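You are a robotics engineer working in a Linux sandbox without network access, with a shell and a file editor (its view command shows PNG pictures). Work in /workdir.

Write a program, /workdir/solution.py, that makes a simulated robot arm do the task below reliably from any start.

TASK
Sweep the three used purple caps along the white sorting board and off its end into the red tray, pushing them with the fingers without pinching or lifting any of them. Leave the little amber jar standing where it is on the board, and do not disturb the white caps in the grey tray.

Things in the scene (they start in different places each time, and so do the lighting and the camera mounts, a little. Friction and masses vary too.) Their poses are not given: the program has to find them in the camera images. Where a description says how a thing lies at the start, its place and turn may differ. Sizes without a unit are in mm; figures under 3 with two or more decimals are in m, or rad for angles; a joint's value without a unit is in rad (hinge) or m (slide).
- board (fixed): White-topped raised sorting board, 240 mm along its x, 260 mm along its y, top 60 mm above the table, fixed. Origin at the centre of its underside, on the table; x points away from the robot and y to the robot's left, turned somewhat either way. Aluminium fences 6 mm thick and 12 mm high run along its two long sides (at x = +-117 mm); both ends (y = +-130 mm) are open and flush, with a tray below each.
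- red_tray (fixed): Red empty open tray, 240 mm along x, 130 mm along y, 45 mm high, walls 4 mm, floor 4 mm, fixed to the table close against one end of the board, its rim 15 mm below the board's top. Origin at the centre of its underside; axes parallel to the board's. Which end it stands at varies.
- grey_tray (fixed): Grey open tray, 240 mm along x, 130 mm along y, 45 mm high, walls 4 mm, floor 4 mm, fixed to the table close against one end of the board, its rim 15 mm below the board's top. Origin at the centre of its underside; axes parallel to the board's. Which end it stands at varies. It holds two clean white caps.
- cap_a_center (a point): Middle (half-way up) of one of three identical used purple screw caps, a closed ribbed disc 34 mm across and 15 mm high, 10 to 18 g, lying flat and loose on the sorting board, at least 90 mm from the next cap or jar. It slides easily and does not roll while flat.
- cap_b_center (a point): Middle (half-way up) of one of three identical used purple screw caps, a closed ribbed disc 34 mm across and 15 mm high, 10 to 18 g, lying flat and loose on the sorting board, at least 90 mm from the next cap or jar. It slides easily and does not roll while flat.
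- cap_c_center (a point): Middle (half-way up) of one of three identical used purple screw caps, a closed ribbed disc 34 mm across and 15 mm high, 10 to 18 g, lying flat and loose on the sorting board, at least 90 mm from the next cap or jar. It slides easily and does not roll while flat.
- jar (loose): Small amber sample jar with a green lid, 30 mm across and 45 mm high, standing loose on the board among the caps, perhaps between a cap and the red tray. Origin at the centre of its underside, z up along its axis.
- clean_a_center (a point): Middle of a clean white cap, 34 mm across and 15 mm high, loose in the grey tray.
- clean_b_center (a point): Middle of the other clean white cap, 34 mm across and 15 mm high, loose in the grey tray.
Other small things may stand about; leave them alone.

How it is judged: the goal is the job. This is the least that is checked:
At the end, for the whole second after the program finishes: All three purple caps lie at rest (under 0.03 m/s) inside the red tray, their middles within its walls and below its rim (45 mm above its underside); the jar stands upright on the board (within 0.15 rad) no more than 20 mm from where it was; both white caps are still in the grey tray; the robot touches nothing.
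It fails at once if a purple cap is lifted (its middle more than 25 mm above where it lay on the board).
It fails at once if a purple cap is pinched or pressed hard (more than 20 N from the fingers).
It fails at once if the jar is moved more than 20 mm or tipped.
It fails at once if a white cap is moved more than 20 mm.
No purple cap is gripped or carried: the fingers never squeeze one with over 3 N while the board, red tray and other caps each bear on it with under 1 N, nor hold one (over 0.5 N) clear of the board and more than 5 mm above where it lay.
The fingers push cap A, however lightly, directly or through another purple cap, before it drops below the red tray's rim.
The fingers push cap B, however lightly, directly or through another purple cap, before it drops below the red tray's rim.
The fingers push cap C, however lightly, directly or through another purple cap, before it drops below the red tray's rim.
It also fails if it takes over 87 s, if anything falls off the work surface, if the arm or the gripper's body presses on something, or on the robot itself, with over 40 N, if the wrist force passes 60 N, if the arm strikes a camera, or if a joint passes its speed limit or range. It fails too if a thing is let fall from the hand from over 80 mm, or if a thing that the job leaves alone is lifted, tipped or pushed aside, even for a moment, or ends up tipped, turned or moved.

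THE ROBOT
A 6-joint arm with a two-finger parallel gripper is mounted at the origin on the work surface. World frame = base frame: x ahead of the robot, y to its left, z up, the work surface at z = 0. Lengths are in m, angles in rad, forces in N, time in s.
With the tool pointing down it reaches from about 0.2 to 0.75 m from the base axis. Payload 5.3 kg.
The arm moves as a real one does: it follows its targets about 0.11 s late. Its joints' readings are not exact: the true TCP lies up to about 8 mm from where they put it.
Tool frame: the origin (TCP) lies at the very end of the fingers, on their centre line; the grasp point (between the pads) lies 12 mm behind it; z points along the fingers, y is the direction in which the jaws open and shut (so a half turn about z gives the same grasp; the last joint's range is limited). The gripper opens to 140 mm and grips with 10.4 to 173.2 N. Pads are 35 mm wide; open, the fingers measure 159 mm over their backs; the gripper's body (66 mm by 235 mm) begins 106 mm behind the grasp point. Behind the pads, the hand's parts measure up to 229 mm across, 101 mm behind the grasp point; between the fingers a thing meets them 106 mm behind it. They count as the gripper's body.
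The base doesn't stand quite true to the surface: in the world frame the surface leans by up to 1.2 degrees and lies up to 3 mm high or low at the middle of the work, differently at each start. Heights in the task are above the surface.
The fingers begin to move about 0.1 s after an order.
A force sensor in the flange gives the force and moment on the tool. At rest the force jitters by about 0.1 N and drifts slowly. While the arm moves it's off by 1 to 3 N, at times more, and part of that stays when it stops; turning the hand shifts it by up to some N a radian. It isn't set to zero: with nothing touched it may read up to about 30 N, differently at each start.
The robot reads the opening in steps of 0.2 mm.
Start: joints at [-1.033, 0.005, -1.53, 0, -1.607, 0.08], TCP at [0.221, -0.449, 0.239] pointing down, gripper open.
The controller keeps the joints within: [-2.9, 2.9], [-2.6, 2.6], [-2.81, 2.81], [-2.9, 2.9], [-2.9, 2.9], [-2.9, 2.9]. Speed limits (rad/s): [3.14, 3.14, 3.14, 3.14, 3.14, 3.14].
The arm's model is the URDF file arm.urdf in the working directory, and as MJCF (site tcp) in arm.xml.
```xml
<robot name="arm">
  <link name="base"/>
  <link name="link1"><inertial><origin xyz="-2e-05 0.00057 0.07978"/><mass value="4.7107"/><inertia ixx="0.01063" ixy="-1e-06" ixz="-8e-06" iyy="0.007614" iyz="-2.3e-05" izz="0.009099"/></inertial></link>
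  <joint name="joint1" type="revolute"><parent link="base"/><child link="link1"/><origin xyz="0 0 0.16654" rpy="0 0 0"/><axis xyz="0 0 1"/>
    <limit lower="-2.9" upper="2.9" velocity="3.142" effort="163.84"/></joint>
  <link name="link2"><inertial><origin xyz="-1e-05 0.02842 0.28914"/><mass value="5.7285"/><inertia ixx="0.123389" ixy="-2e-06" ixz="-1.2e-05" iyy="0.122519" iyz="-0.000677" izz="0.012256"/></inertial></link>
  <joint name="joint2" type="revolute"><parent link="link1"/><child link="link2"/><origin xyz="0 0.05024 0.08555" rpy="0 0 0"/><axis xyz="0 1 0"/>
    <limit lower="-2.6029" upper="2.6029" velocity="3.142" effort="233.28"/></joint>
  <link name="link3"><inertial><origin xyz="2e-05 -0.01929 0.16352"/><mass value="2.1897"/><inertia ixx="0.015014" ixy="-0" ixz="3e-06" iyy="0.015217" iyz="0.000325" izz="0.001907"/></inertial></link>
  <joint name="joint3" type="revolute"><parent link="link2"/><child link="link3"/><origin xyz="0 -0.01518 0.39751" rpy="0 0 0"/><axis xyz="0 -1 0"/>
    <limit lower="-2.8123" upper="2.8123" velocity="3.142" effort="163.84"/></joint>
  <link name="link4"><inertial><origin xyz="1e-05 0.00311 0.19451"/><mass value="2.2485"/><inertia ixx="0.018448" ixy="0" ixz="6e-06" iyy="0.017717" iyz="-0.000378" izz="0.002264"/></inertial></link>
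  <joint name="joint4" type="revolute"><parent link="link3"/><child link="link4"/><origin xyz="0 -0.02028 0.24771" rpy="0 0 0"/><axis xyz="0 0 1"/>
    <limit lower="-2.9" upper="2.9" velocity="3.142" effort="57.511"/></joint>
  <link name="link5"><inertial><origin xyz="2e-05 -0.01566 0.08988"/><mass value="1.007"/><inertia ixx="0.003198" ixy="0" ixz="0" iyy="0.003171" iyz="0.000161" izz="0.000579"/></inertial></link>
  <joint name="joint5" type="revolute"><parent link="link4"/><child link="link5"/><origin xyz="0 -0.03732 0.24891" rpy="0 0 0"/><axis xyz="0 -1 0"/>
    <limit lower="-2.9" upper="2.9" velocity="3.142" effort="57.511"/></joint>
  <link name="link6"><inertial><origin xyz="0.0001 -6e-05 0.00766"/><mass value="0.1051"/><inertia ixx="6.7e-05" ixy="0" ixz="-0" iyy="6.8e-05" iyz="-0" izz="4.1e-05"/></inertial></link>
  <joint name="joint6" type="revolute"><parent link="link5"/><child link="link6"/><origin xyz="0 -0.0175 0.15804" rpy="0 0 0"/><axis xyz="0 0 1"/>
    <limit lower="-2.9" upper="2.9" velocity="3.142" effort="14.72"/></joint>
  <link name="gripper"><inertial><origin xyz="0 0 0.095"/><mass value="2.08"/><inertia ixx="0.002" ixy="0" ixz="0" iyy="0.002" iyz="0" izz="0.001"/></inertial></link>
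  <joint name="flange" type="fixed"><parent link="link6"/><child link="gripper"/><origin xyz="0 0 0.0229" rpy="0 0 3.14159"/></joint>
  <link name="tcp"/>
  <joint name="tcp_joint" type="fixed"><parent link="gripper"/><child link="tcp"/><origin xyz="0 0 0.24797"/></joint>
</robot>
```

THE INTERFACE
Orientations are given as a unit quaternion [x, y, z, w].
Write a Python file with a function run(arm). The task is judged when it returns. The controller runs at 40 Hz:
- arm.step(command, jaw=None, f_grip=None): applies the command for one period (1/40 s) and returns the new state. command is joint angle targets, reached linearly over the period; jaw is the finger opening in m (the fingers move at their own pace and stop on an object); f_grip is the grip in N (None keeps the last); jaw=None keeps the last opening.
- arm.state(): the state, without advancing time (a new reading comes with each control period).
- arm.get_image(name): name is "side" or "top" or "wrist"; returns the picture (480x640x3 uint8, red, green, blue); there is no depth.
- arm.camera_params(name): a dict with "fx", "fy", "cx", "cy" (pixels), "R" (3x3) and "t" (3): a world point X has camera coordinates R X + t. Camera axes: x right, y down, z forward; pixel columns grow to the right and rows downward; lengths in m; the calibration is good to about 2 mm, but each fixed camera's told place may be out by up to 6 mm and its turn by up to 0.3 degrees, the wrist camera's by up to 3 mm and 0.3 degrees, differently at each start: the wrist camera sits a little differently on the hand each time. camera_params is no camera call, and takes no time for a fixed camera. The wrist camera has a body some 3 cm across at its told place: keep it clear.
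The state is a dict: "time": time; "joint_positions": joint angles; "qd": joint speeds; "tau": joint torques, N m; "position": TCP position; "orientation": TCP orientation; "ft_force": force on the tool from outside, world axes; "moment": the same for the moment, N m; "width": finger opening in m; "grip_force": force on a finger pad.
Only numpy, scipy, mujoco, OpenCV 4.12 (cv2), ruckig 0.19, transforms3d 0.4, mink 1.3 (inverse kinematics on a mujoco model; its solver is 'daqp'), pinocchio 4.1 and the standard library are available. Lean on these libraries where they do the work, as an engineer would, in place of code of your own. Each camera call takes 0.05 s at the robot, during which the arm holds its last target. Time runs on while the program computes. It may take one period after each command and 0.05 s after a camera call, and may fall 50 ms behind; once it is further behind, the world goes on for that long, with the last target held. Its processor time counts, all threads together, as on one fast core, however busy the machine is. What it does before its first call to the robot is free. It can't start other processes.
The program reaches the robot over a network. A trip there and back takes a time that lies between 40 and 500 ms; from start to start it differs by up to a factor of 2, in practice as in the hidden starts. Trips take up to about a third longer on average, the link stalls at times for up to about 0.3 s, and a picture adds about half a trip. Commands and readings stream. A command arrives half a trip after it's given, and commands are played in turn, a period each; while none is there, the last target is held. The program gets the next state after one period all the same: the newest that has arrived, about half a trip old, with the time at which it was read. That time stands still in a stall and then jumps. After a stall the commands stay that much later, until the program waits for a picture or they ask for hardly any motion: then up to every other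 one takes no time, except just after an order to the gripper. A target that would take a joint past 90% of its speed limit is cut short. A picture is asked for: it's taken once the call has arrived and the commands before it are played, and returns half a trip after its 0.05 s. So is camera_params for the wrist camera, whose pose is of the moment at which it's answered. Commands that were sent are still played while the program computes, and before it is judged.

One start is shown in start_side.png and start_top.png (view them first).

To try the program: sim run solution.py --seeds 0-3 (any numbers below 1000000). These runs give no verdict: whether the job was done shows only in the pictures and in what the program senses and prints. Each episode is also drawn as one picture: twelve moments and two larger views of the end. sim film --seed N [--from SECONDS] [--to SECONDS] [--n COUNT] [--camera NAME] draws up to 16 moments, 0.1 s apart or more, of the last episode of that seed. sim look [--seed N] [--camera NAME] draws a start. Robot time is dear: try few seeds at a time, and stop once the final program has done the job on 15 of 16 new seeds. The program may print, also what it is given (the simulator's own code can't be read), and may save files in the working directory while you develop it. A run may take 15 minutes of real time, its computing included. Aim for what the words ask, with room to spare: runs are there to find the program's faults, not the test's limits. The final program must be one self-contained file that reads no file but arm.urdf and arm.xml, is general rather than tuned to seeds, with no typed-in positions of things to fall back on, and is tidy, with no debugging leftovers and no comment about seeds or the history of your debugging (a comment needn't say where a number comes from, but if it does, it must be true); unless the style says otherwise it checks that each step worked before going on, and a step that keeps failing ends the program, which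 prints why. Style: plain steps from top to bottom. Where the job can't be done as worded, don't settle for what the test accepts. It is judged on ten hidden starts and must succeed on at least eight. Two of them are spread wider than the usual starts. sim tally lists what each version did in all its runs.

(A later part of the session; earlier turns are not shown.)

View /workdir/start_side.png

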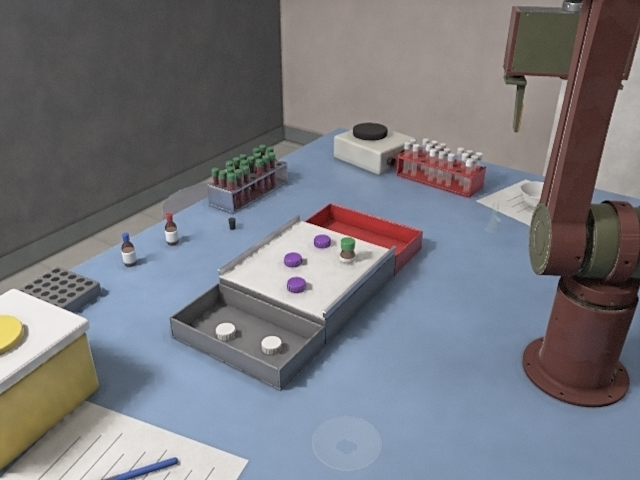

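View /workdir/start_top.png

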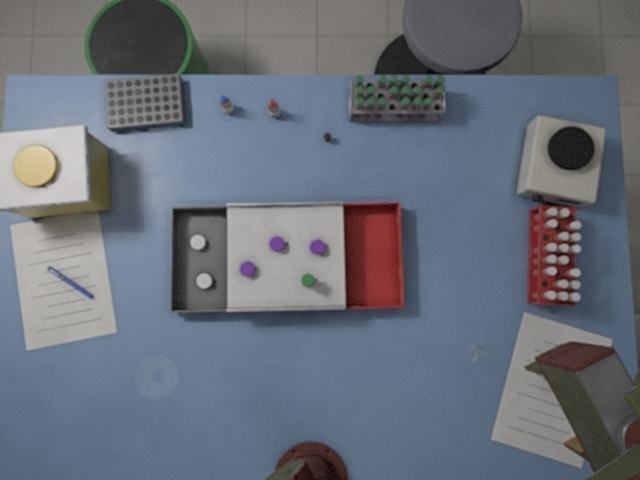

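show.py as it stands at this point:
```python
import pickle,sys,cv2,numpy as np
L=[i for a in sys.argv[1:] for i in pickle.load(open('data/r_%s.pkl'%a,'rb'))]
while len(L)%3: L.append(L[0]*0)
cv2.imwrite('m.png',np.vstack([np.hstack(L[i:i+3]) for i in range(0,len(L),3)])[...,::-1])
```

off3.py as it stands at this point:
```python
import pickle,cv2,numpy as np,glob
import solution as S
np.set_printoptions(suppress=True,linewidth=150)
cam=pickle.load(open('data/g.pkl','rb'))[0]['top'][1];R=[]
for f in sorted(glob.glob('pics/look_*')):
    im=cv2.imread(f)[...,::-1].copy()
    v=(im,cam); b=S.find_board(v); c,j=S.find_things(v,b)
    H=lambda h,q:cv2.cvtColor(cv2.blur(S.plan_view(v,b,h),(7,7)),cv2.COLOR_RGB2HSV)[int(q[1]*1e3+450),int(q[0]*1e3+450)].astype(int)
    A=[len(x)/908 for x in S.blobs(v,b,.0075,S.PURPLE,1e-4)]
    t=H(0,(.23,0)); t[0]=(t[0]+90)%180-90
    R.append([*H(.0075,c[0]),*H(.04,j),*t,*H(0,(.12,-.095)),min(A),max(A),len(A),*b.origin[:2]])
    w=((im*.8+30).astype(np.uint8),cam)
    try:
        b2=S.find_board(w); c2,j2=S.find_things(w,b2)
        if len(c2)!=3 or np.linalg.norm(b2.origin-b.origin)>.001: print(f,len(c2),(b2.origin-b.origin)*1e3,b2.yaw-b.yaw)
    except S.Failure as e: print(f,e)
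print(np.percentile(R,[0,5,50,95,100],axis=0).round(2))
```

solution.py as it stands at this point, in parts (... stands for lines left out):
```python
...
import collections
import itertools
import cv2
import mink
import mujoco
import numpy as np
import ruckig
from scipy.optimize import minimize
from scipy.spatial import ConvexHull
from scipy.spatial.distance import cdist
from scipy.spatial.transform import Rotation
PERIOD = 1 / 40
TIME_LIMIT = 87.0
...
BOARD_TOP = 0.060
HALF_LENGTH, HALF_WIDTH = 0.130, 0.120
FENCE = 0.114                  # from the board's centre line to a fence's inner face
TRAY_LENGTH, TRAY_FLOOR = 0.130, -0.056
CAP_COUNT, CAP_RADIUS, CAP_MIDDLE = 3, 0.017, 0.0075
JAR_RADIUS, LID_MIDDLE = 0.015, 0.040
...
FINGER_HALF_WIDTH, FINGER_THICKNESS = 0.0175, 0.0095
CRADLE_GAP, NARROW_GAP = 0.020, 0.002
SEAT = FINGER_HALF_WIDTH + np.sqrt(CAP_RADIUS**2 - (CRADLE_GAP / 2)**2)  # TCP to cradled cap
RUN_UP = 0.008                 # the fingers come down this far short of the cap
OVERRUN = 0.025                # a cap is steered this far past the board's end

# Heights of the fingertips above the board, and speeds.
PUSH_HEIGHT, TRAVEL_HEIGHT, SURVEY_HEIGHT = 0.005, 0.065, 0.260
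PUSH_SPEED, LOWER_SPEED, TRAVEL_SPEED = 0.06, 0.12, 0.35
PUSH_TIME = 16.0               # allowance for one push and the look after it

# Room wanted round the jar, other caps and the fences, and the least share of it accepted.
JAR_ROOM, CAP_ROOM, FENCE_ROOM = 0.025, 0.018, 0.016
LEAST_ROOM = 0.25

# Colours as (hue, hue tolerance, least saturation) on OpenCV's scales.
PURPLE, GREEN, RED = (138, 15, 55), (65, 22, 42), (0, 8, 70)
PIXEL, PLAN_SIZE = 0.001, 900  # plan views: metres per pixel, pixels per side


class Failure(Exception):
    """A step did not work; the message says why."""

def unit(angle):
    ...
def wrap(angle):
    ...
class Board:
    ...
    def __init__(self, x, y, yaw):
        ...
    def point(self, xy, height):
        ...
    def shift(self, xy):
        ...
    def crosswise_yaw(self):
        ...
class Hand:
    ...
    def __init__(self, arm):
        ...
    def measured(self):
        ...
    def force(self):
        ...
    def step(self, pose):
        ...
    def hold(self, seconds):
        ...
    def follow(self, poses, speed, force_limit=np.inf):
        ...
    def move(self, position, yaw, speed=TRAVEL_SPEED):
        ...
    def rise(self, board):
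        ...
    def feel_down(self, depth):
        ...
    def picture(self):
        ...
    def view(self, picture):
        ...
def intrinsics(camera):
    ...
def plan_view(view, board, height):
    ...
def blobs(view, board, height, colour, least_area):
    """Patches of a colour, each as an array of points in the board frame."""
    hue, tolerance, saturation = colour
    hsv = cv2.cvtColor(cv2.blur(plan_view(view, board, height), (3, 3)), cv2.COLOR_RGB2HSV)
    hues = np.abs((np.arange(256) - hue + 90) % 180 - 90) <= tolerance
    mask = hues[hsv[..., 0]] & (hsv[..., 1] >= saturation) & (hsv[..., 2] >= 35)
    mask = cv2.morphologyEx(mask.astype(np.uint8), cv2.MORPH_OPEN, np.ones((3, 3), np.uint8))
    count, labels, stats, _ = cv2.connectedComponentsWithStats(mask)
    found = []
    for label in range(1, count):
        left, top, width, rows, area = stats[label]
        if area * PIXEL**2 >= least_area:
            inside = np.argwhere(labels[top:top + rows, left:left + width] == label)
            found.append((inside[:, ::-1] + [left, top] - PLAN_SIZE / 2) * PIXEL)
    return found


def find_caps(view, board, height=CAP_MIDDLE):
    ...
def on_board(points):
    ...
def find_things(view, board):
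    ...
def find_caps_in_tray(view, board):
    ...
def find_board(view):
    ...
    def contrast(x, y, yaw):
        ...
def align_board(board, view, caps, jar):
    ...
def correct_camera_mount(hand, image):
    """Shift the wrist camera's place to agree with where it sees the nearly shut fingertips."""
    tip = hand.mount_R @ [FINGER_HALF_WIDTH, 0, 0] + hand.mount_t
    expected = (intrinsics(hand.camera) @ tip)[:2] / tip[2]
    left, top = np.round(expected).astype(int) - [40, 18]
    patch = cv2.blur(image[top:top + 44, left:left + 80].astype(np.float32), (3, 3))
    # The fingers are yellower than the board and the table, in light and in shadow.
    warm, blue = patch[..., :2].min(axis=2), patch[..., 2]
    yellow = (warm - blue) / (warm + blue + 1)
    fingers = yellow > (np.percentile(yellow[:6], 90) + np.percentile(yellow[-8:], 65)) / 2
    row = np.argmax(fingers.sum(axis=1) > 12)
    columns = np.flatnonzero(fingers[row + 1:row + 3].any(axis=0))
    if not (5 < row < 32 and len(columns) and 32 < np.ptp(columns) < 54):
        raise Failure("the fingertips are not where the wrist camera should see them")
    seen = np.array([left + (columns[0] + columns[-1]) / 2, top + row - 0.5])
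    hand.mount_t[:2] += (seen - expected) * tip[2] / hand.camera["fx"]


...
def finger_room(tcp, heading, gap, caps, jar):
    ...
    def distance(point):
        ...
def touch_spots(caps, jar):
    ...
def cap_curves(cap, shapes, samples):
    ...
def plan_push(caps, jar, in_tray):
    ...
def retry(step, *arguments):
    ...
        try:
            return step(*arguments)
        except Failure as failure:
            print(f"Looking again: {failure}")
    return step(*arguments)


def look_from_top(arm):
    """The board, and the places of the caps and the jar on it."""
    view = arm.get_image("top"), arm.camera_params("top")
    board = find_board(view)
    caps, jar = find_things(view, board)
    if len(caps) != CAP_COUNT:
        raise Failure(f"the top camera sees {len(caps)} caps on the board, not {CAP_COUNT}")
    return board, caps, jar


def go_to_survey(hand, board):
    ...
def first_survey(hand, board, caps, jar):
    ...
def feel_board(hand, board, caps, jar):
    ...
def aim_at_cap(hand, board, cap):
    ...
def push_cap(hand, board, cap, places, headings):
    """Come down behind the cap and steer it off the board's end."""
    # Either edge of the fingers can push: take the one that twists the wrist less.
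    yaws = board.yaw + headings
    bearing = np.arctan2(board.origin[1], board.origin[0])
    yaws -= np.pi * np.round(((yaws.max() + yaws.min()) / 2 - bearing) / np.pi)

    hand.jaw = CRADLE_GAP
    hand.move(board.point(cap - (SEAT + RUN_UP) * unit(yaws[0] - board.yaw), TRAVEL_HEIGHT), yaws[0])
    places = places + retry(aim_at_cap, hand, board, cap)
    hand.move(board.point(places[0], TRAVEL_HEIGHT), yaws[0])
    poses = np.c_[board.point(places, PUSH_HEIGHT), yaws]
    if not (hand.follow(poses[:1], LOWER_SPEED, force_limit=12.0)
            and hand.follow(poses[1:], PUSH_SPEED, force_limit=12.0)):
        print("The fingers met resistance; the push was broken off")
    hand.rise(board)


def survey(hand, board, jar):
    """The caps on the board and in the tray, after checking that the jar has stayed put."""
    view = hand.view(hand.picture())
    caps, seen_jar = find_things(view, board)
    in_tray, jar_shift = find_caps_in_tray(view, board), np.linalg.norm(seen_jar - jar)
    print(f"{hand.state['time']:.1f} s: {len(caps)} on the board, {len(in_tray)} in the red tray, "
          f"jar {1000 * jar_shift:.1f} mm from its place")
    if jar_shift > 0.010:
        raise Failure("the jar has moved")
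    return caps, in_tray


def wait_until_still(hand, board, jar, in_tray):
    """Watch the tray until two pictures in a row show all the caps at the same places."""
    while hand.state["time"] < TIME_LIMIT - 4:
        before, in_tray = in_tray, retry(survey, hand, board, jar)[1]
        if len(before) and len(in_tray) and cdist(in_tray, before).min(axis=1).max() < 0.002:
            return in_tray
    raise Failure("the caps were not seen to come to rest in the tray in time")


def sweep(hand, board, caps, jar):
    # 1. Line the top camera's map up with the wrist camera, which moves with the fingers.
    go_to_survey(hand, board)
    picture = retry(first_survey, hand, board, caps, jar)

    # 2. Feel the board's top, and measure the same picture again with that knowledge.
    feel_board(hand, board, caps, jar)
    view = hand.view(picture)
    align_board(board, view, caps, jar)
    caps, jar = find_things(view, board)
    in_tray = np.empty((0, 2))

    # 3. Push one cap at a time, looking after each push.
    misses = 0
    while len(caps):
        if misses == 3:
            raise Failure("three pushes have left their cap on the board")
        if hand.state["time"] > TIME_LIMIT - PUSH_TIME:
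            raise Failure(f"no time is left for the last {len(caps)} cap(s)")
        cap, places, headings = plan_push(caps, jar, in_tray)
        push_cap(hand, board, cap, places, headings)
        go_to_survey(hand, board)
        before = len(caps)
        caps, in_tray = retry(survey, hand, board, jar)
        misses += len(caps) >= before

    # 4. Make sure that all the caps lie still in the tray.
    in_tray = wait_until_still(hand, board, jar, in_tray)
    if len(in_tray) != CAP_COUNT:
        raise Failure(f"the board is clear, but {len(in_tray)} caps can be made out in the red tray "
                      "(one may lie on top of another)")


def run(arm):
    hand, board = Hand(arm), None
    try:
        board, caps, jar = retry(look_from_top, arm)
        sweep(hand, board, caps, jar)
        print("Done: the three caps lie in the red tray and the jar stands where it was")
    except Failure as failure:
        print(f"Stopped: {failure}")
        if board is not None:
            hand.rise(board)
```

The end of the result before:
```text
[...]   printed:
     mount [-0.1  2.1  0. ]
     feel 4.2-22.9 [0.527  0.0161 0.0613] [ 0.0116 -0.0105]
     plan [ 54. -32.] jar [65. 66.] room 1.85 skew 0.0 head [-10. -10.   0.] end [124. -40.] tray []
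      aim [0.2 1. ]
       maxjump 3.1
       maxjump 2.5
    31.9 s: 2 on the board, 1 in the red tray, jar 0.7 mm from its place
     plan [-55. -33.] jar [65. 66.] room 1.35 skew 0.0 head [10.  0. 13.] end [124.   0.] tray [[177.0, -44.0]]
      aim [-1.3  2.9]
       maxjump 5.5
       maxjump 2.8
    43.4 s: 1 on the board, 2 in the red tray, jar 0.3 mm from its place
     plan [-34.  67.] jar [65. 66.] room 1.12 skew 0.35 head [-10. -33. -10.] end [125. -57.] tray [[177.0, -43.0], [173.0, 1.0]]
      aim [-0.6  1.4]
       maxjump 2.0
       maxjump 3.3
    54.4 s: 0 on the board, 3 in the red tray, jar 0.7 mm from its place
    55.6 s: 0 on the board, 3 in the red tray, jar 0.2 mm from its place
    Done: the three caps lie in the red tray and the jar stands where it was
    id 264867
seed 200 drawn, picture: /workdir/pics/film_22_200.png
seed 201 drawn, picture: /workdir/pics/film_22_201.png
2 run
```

```bash
cd /workdir; python3 - <<'E'
s=open('solution.py').read()
s=s.replace("force_limit=12.0","FORCE_JUMP").replace("PUSH_TIME = 16.0 ","FORCE_JUMP = 18.0              # a sudden change of force this large breaks off a push\nPUSH_TIME = 16.0 ")
s=s.replace("""    if not (hand.follow(poses[:1], LOWER_SPEED, FORCE_JUMP)
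            and hand""","""    if not (hand.follow(poses[:1], LOWER_SPEED, FORCE_JUMP)
            and hand""")
open('solution.py','w').write(s)
E
sim run solution.py --seeds 300-307
```

```text
seed 300: ran (51.18 s, 0.63 s of it while the program computed)
  peaks (forces smoothed over 0.04 s; joint_speed as a share of its limit): {'wrist_N': 20.56, 'joint_speed': 0.54}
  printed:
    28.1 s: 2 on the board, 1 in the red tray, jar 0.2 mm from its place
    38.3 s: 1 on the board, 2 in the red tray, jar 0.2 mm from its place
    48.6 s: 0 on the board, 3 in the red tray, jar 0.6 mm from its place
    49.7 s: 0 on the board, 3 in the red tray, jar 0.4 mm from its place
    Done: the three caps lie in the red tray and the jar stands where it was
seed 301: ran (7.39 s, 0.13 s of it while the program computed)
  peaks (forces smoothed over 0.04 s; joint_speed as a share of its limit): {'wrist_N': 2.86, 'joint_speed': 0.23}
  printed:
    Looking again: the jar is not to be seen on the board
    Looking again: the jar is not to be seen on the board
    Stopped: the jar is not to be seen on the board
seed 302: ran (7.84 s, 0.25 s of it while the program computed)
  peaks (forces smoothed over 0.04 s; joint_speed as a share of its limit): {'wrist_N': 2.83, 'joint_speed': 0.25}
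  printed:
    Looking again: the fingertips are not where the wrist camera should see them
    Looking again: the fingertips are not where the wrist camera should see them
    Stopped: the fingertips are not where the wrist camera should see them
seed 303: ran (55.23 s, 0.53 s of it while the program computed)
  peaks (forces smoothed over 0.04 s; joint_speed as a share of its limit): {'wrist_N': 24.59, 'joint_speed': 0.6}
  printed:
    30.3 s: 2 on the board, 1 in the red tray, jar 0.1 mm from its place
    40.9 s: 1 on the board, 2 in the red tray, jar 0.1 mm from its place
    52.5 s: 0 on the board, 3 in the red tray, jar 0.5 mm from its place
    53.6 s: 0 on the board, 3 in the red tray, jar 0.1 mm from its place
    Done: the three caps lie in the red tray and the jar stands where it was
seed 304: ran (54.68 s, 0.42 s of it while the program computed)
  peaks (forces smoothed over 0.04 s; joint_speed as a share of its limit): {'wrist_N': 21.42, 'joint_speed': 0.58}
  printed:
    30.2 s: 2 on the board, 1 in the red tray, jar 0.4 mm from its place
    40.3 s: 1 on the board, 2 in the red tray, jar 0.5 mm from its place
    52.0 s: 0 on the board, 3 in the red tray, jar 0.4 mm from its place
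    53.1 s: 0 on the board, 3 in the red tray, jar 0.2 mm from its place
    Done: the three caps lie in the red tray and the jar stands where it was
seed 305: ran (57.93 s, 0.54 s of it while the program computed)
  peaks (forces smoothed over 0.04 s; joint_speed as a share of its limit): {'wrist_N': 21.53, 'joint_speed': 0.6}
  printed:
    33.3 s: 2 on the board, 1 in the red tray, jar 0.8 mm from its place
    44.7 s: 1 on the board, 2 in the red tray, jar 0.7 mm from its place
    55.0 s: 0 on the board, 3 in the red tray, jar 0.1 mm from its place
    56.3 s: 0 on the board, 3 in the red tray, jar 0.2 mm from its place
    Done: the three caps lie in the red tray and the jar stands where it was
seed 306: ran (55.28 s, 0.42 s of it while the program computed)
  peaks (forces smoothed over 0.04 s; joint_speed as a share of its limit): {'wrist_N': 20.12, 'joint_speed': 0.53}
  printed:
    30.7 s: 2 on the board, 1 in the red tray, jar 0.3 mm from its place
    41.2 s: 1 on the board, 2 in the red tray, jar 0.1 mm from its place
    52.6 s: 0 on the board, 3 in the red tray, jar 0.2 mm from its place
    53.7 s: 0 on the board, 3 in the red tray, jar 0.3 mm from its place
    Done: the three caps lie in the red tray and the jar stands where it was
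seed 307: ran (56.62 s, 0.24 s of it while the program computed)
  peaks (forces smoothed over 0.04 s; joint_speed as a share of its limit): {'wrist_N': 22.47, 'joint_speed': 0.53}
  printed:
    32.0 s: 2 on the board, 1 in the red tray, jar 0.2 mm from its place
    42.1 s: 1 on the board, 2 in the red tray, jar 0.1 mm from its place
    54.0 s: 0 on the board, 3 in the red tray, jar 0.3 mm from its place
    55.1 s: 0 on the board, 3 in the red tray, jar 0.3 mm from its place
    Done: the three caps lie in the red tray and the jar stands where it was
seed 300 drawn, picture: /workdir/pics/film_30_300.png
seed 301 drawn, picture: /workdir/pics/film_30_301.png
seed 302 drawn, picture: /workdir/pics/film_30_302.png
seed 303 drawn, picture: /workdir/pics/film_30_303.png
seed 304 drawn, picture: /workdir/pics/film_30_304.png
seed 305 drawn, picture: /workdir/pics/film_30_305.png
seed 306 drawn, picture: /workdir/pics/film_30_306.png
seed 307 drawn, picture: /workdir/pics/film_30_307.png
8 run
```

```bash
cd /workdir; python3 mkdbg.py; sim run dbg.py --seeds 301-302 | tee o.txt; python3 show.py $(grep -o 'id [0-9]*' o.txt | cut -c4-)
```

View /workdir/m.png

```text
seed 301: ran (7.39 s, 0.13 s of it while the program computed)
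  peaks (forces smoothed over 0.04 s; joint_speed as a share of its limit): {'wrist_N': 2.86, 'joint_speed': 0.23}
  printed:
     mount [-1.  3.  0.]
    Looking again: the jar is not to be seen on the board
     mount [0. 0. 0.]
    Looking again: the jar is not to be seen on the board
     mount [0. 0. 0.]
    Stopped: the jar is not to be seen on the board
    id 260801
seed 302: ran (7.72 s, 0.07 s of it while the program computed)
  peaks (forces smoothed over 0.04 s; joint_speed as a share of its limit): {'wrist_N': 4.54, 'joint_speed': 0.25}
  printed:
    Looking again: the fingertips are not where the wrist camera should see them
    Looking again: the fingertips are not where the wrist camera should see them
    Stopped: the fingertips are not where the wrist camera should see them
    id 875464
seed 301 drawn, picture: /workdir/pics/film_32_301.png
seed 302 drawn, picture: /workdir/pics/film_32_302.png
2 run
```

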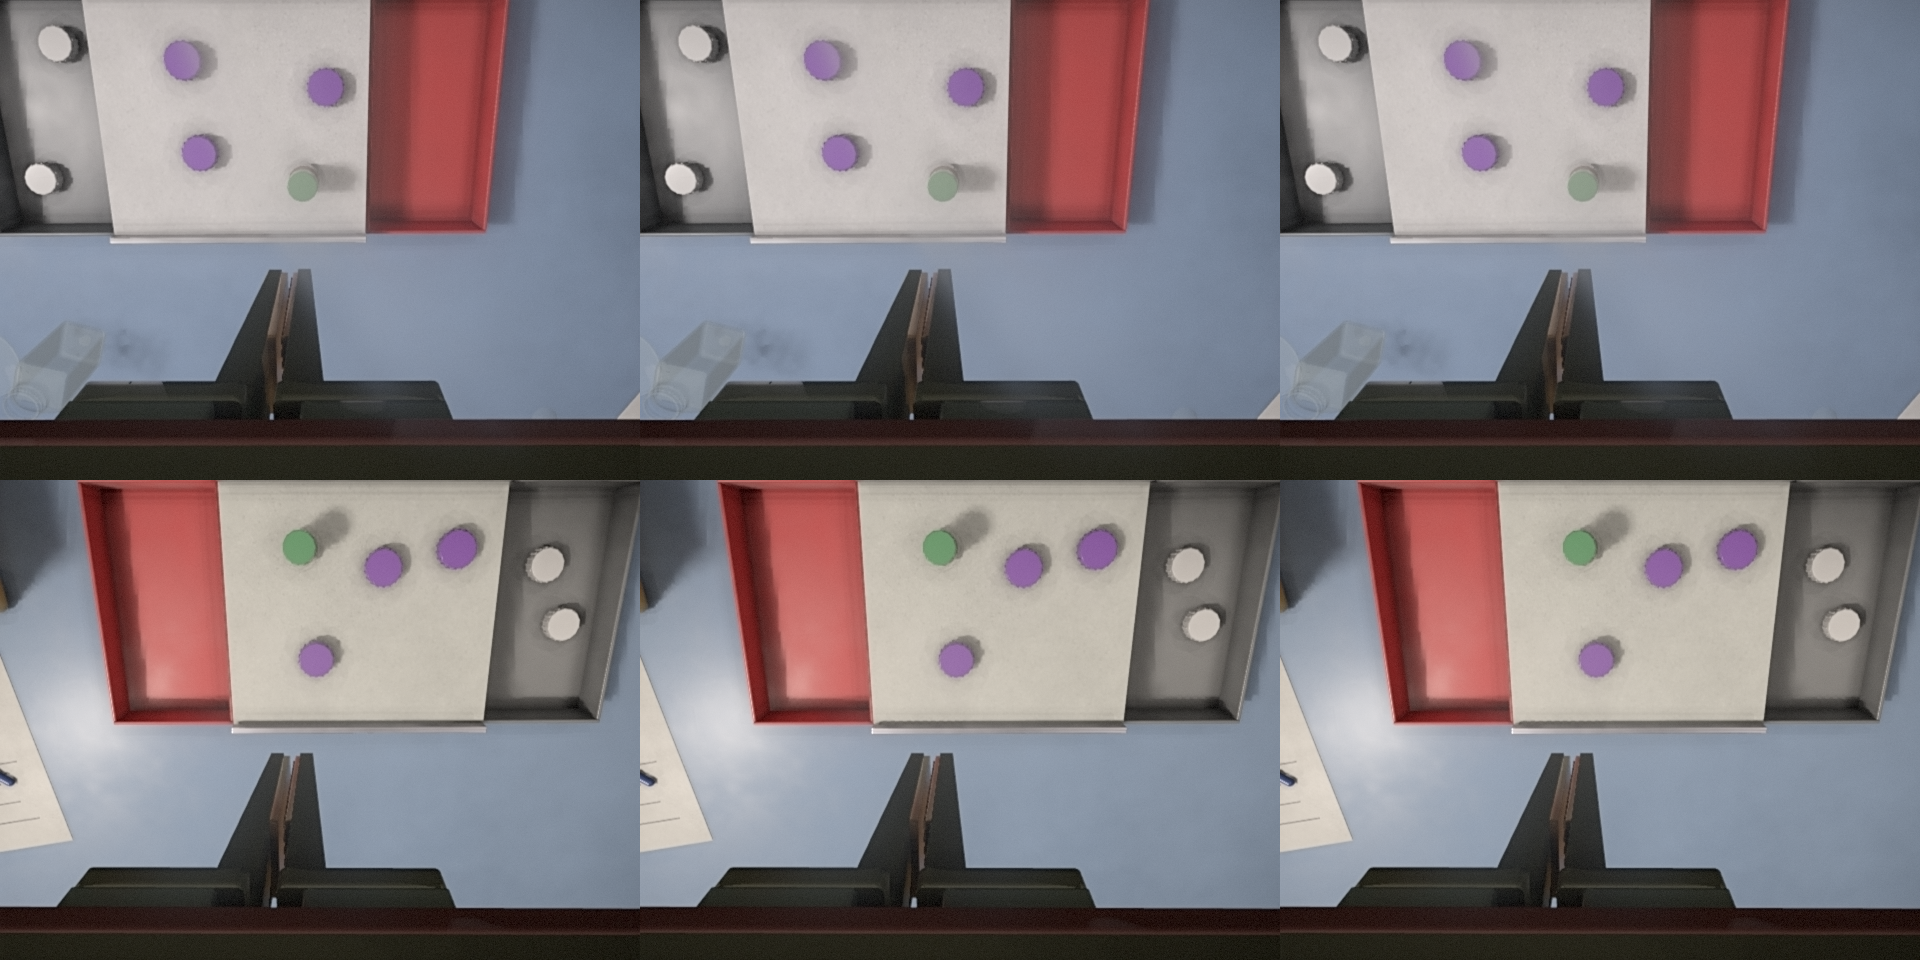

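```bash
cd /workdir; python3 - <<'E'
s=open('solution.py').read()
def rep(a,b):
    global s
    assert s.count(a)==1,a
    s=s.replace(a,b)
rep("on OpenCV's scales.","on OpenCV's scales; glare pales them.")
rep("(138, 15, 55), (65, 22, 42), (0, 8, 70)","(138, 14, 22), (65, 18, 14), (0, 8, 60)")
rep("np.ones((3, 3), np.uint8)","np.ones((5, 5), np.uint8)")
rep('''            inside = np.argwhere(labels[top:top + rows, left:left + width] == label)
            found.append((inside[:, ::-1] + [left, top] - PLAN_SIZE / 2) * PIXEL)
''','''            inside = np.argwhere(labels[top:top + rows, left:left + width] == label) + [top, left]
            strength = hsv[inside[:, 0], inside[:, 1], 1]
            inside = inside[strength >= 0.45 * np.median(strength)]  # drop the blurred fringe
            found.append((inside[:, ::-1] - PLAN_SIZE / 2) * PIXEL)
''')
a=s.index("    left, top = np.round(expected)"); b=s.index("    row = np.argmax(fingers")
s=s[:a]+'''    left, top = np.round(expected).astype(int) - [44, 14]
    patch = image[top:top + 40, left:left + 88].astype(np.float32)
    # Lit or shaded, the fingers have far less blue in them than the table behind them.
    blue = cv2.blur(2 * patch[..., 2] - patch[..., 0], (3, 3))
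    fingers = blue < (np.percentile(blue[:4], 25) + np.percentile(blue[-8:], 25)) / 2
    labels = cv2.connectedComponents(fingers.astype(np.uint8))[1]
    fingers &= np.isin(labels, labels[-1])
'''+s[b:]
rep("5 < row < 32","2 < row < 28")
a=s.index("def retry"); b=s.index("def look_from_top")
s=s[:a]+'''def retry(look, hand, *arguments):
    """Try a look up to three times, moving the hand sideways in between to shift any glare."""
    for sideways in (0.04, -0.08):
        try:
            return look(hand, *arguments)
        except Failure as failure:
            print(f"Looking again: {failure}")
            yaw = hand.pose[3]
            hand.move(hand.pose[:3] + np.r_[sideways * unit(yaw + np.pi / 2), 0], yaw)
    return look(hand, *arguments)


'''+s[b:]
rep("def look_from_top(arm):","def look_from_top(hand):")
rep('arm.get_image("top"), arm.camera_params("top")','hand.arm.get_image("top"), hand.arm.camera_params("top")')
rep("retry(look_from_top, arm)","retry(look_from_top, hand)")
rep('''def survey(hand, board, jar):
    """The caps on the board and in the tray, after checking that the jar has stayed put."""''','''def survey(hand, board, jar, unpushed):
    """The caps on the board and in the tray. The jar and the unpushed caps must still be there."""''')
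rep('''        raise Failure("the jar has moved")
''','''        raise Failure("the jar has moved")
    if len(caps) < unpushed and len(caps) + len(in_tray) < CAP_COUNT:
        raise Failure("a cap is missing")
''')
rep("retry(survey, hand, board, jar)[1]","retry(survey, hand, board, jar, 0)[1]")
rep("retry(survey, hand, board, jar)\n","retry(survey, hand, board, jar, before - 1)\n")
open('solution.py','w').write(s)
open('grab.py','w').write(s+'''
import pickle
def run(arm):
    hand=Hand(arm); top=arm.get_image("top"),arm.camera_params("top"); b=find_board(top); go_to_survey(hand,b); p=hand.picture()
    pickle.dump((top,p,hand.camera,hand.mount_R,hand.mount_t),open('data/s_%d.pkl'%(int(p[0].sum())%1000000),'wb'))
''')
E
sim run grab.py --seeds 301-302 | grep -i -E "error|run$"; sim run grab.py --seeds 400-417 | grep -i -E "error|fail|run$"
cat > off4.py <<'E'
import pickle,glob,numpy as np,cv2,solution as S
np.set_printoptions(suppress=True,precision=1,linewidth=160);T=[]
for f in sorted(glob.glob('data/s_*')):
    top,p,cam,mR,mt=pickle.load(open(f,'rb')); h=S.Hand.__new__(S.Hand); h.camera,h.mount_R,h.mount_t=cam,mR,mt.copy()
    im=p[0].copy()
    try:
        b=S.find_board(top); c,j=S.find_things(top,b); S.correct_camera_mount(h,p[0]); v=h.view(p); o=b.origin.copy(); S.align_board(b,v,c,j); c2,j2=S.find_things(v,b)
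        sat=cv2.cvtColor(cv2.blur(S.plan_view(v,b,.04),(7,7)),cv2.COLOR_RGB2HSV)[int(j2[1]*1e3+450),int(j2[0]*1e3+450)]
        print(f,(h.mount_t-mt)[:2]*1e3,(b.origin-o)[:2]*1e3,S.cdist(c,c2).min(1)*1e3,(j2-j)*1e3,sat,[round(len(x)/908,2) for x in S.blobs(v,b,.0075,S.PURPLE,1e-4)],[len(x) for x in S.blobs(v,b,.04,S.GREEN,2e-4)],len(S.find_caps_in_tray(v,b)))
        t=S.intrinsics(cam)@(mR@[.0175,0,0]+h.mount_t); cv2.circle(im,tuple(np.round(t[:2]/t[2]).astype(int).tolist()),2,(255,255,0),-1)
    except S.Failure as e: print(f,e)
    T.append(im[:310,70:530])
cv2.imwrite('m.png',np.vstack([np.hstack(T[i:i+4]) for i in range(0,20,4)])[...,::-1])
E
python3 off4.py; python3 off3.py
```

View /workdir/m.png

```text
2 run
18 run
data/s_139965.pkl [ 2.2 -0.3] [8.6 5.8] [1.5 0.4 0.9] [0.5 1.4] [ 62  84 149] [1.07, 1.05, 1.1] [692] 0
data/s_141867.pkl [1.8 2.1] [10.9 11.3] [0.7 0.2 1.3] [-0.8 -0.2] [ 61  70 139] [1.06, 1.03, 1.01] [682] 0
data/s_150600.pkl [-0.8 -0.8] [3.6 7.7] [1.  0.8 1.4] [0.1 1.3] [ 64  83 154] [1.08, 1.12, 1.17] [658] 0
data/s_242744.pkl [-0.6  2. ] [ 7.4 13.7] [0.8 1.1 1.5] [0.8 0.1] [ 53  29 156] [1.07, 1.04, 1.05] [2367, 540] 0
data/s_381907.pkl [ 0.6 -0.3] [6.1 1.6] [0.6 0.8 0.7] [ 1. -0.] [ 63  88 150] [1.11, 1.11, 1.04] [686] 0
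data/s_490075.pkl [-2.2  2.5] [9.5 9.1] [0.9 0.6 1.4] [0.6 1.2] [ 64  85 123] [1.12, 1.05, 1.14] [625] 0
data/s_536899.pkl [-0.1 -0.3] [8.3 5.8] [1.2 1.7 0.9] [0.8 0.1] [ 65  87 135] [1.13, 1.09, 1.13] [665, 1899] 0
data/s_539404.pkl [-0.6  2.1] [3.7 3.5] [1.6 0.8 0.9] [-1.2 -1.1] [ 63  83 138] [1.08, 1.1, 1.09] [704, 1580] 0
data/s_549479.pkl [-0.8  0.7] [12.5  2.2] [1.3 0.9 1.9] [-2.   0.4] [ 63  74 158] [1.08, 1.13, 1.06] [346, 258, 693] 0
data/s_610631.pkl [1.8 2.5] [ 6.  10.2] [1.1 1.3 1. ] [-0.2  1.7] [ 60  71 147] [1.07, 1.04, 1.09] [692] 0
data/s_643475.pkl [ 0.1 -0.3] [4. 5.] [1.  2.  0.1] [-0.9 -0.5] [ 62  72 138] [1.13, 1.06, 1.06] [732, 546] 0
data/s_703568.pkl [1.3 3.5] [13.4  5.9] [1.1 1.8 0.6] [-1.3  0. ] [ 62  79 129] [1.1, 1.03, 1.07] [676] 0
data/s_780670.pkl [2.5 0.2] [6.9 9.2] [1.1 0.2 1.3] [-1.1 -1.2] [ 62  85 144] [1.06, 1.03, 1.06] [697] 0
data/s_816420.pkl [3.  0.2] [13.  -0.8] [1.3 1.3 0.6] [ 1.3 -0.7] [ 63  85 141] [1.16, 1.07, 1.1] [658, 753, 1467] 0
data/s_817240.pkl [0.9 3. ] [ 4.8 -3.3] [0.7 1.2 0.5] [0.1 1.4] [ 63  82 143] [1.04, 1.12, 1.06] [689, 706] 0
data/s_879001.pkl [0.4 4. ] [12.5 -1.2] [0.5 1.5 0.8] [1.9 0.3] [ 61  67 155] [1.05, 1.1, 1.04] [688] 0
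data/s_890120.pkl [0.8 1.1] [11.8  2. ] [1.  1.  0.7] [-1.  -0.2] [ 63  77 120] [1.12, 1.03, 1.05] [686] 0
data/s_893528.pkl [0.6 4. ] [1.5 8.2] [1.6 0.3 1.5] [ 1.1 -0.6] [ 59  70 152] [1.1, 1.05, 1.02] [662] 0
data/s_917109.pkl [1.3 2. ] [2.1 3.9] [0.7 0.9 1.1] [-0.8 -0.8] [ 63  82 159] [1.07, 1.05, 1.07] [774] 0
data/s_933577.pkl [-0.6  0.2] [-0.7  6.6] [1.3 0.3 1.1] [-0.1 -0.2] [ 59  65 152] [1.06, 1.08, 1.13] [310, 686] 0
[[137.    89.   140.    61.    74.   115.    -3.   112.    82.     3.     6.   155.     0.12   1.07   3.     0.47  -0.13]
 [137.   110.9  143.95  63.    81.7  117.9   -2.05 120.9   91.85   7.9    8.95 156.95   0.14   1.08   3.     0.49  -0.1 ]
 [138.   129.5  158.5   64.5  102.   131.     0.   157.5  125.    17.    16.5  174.     1.11   1.15   3.     0.56  -0.01]
 [138.   137.   173.    65.   111.05 149.05   1.   172.05 166.3   30.    24.   194.25   1.16   1.25   4.     0.64   0.08]
 [138.   138.   178.    66.   114.   152.     1.   173.   173.   173.    26.   204.     1.22   1.27   6.     0.67   0.15]]
```

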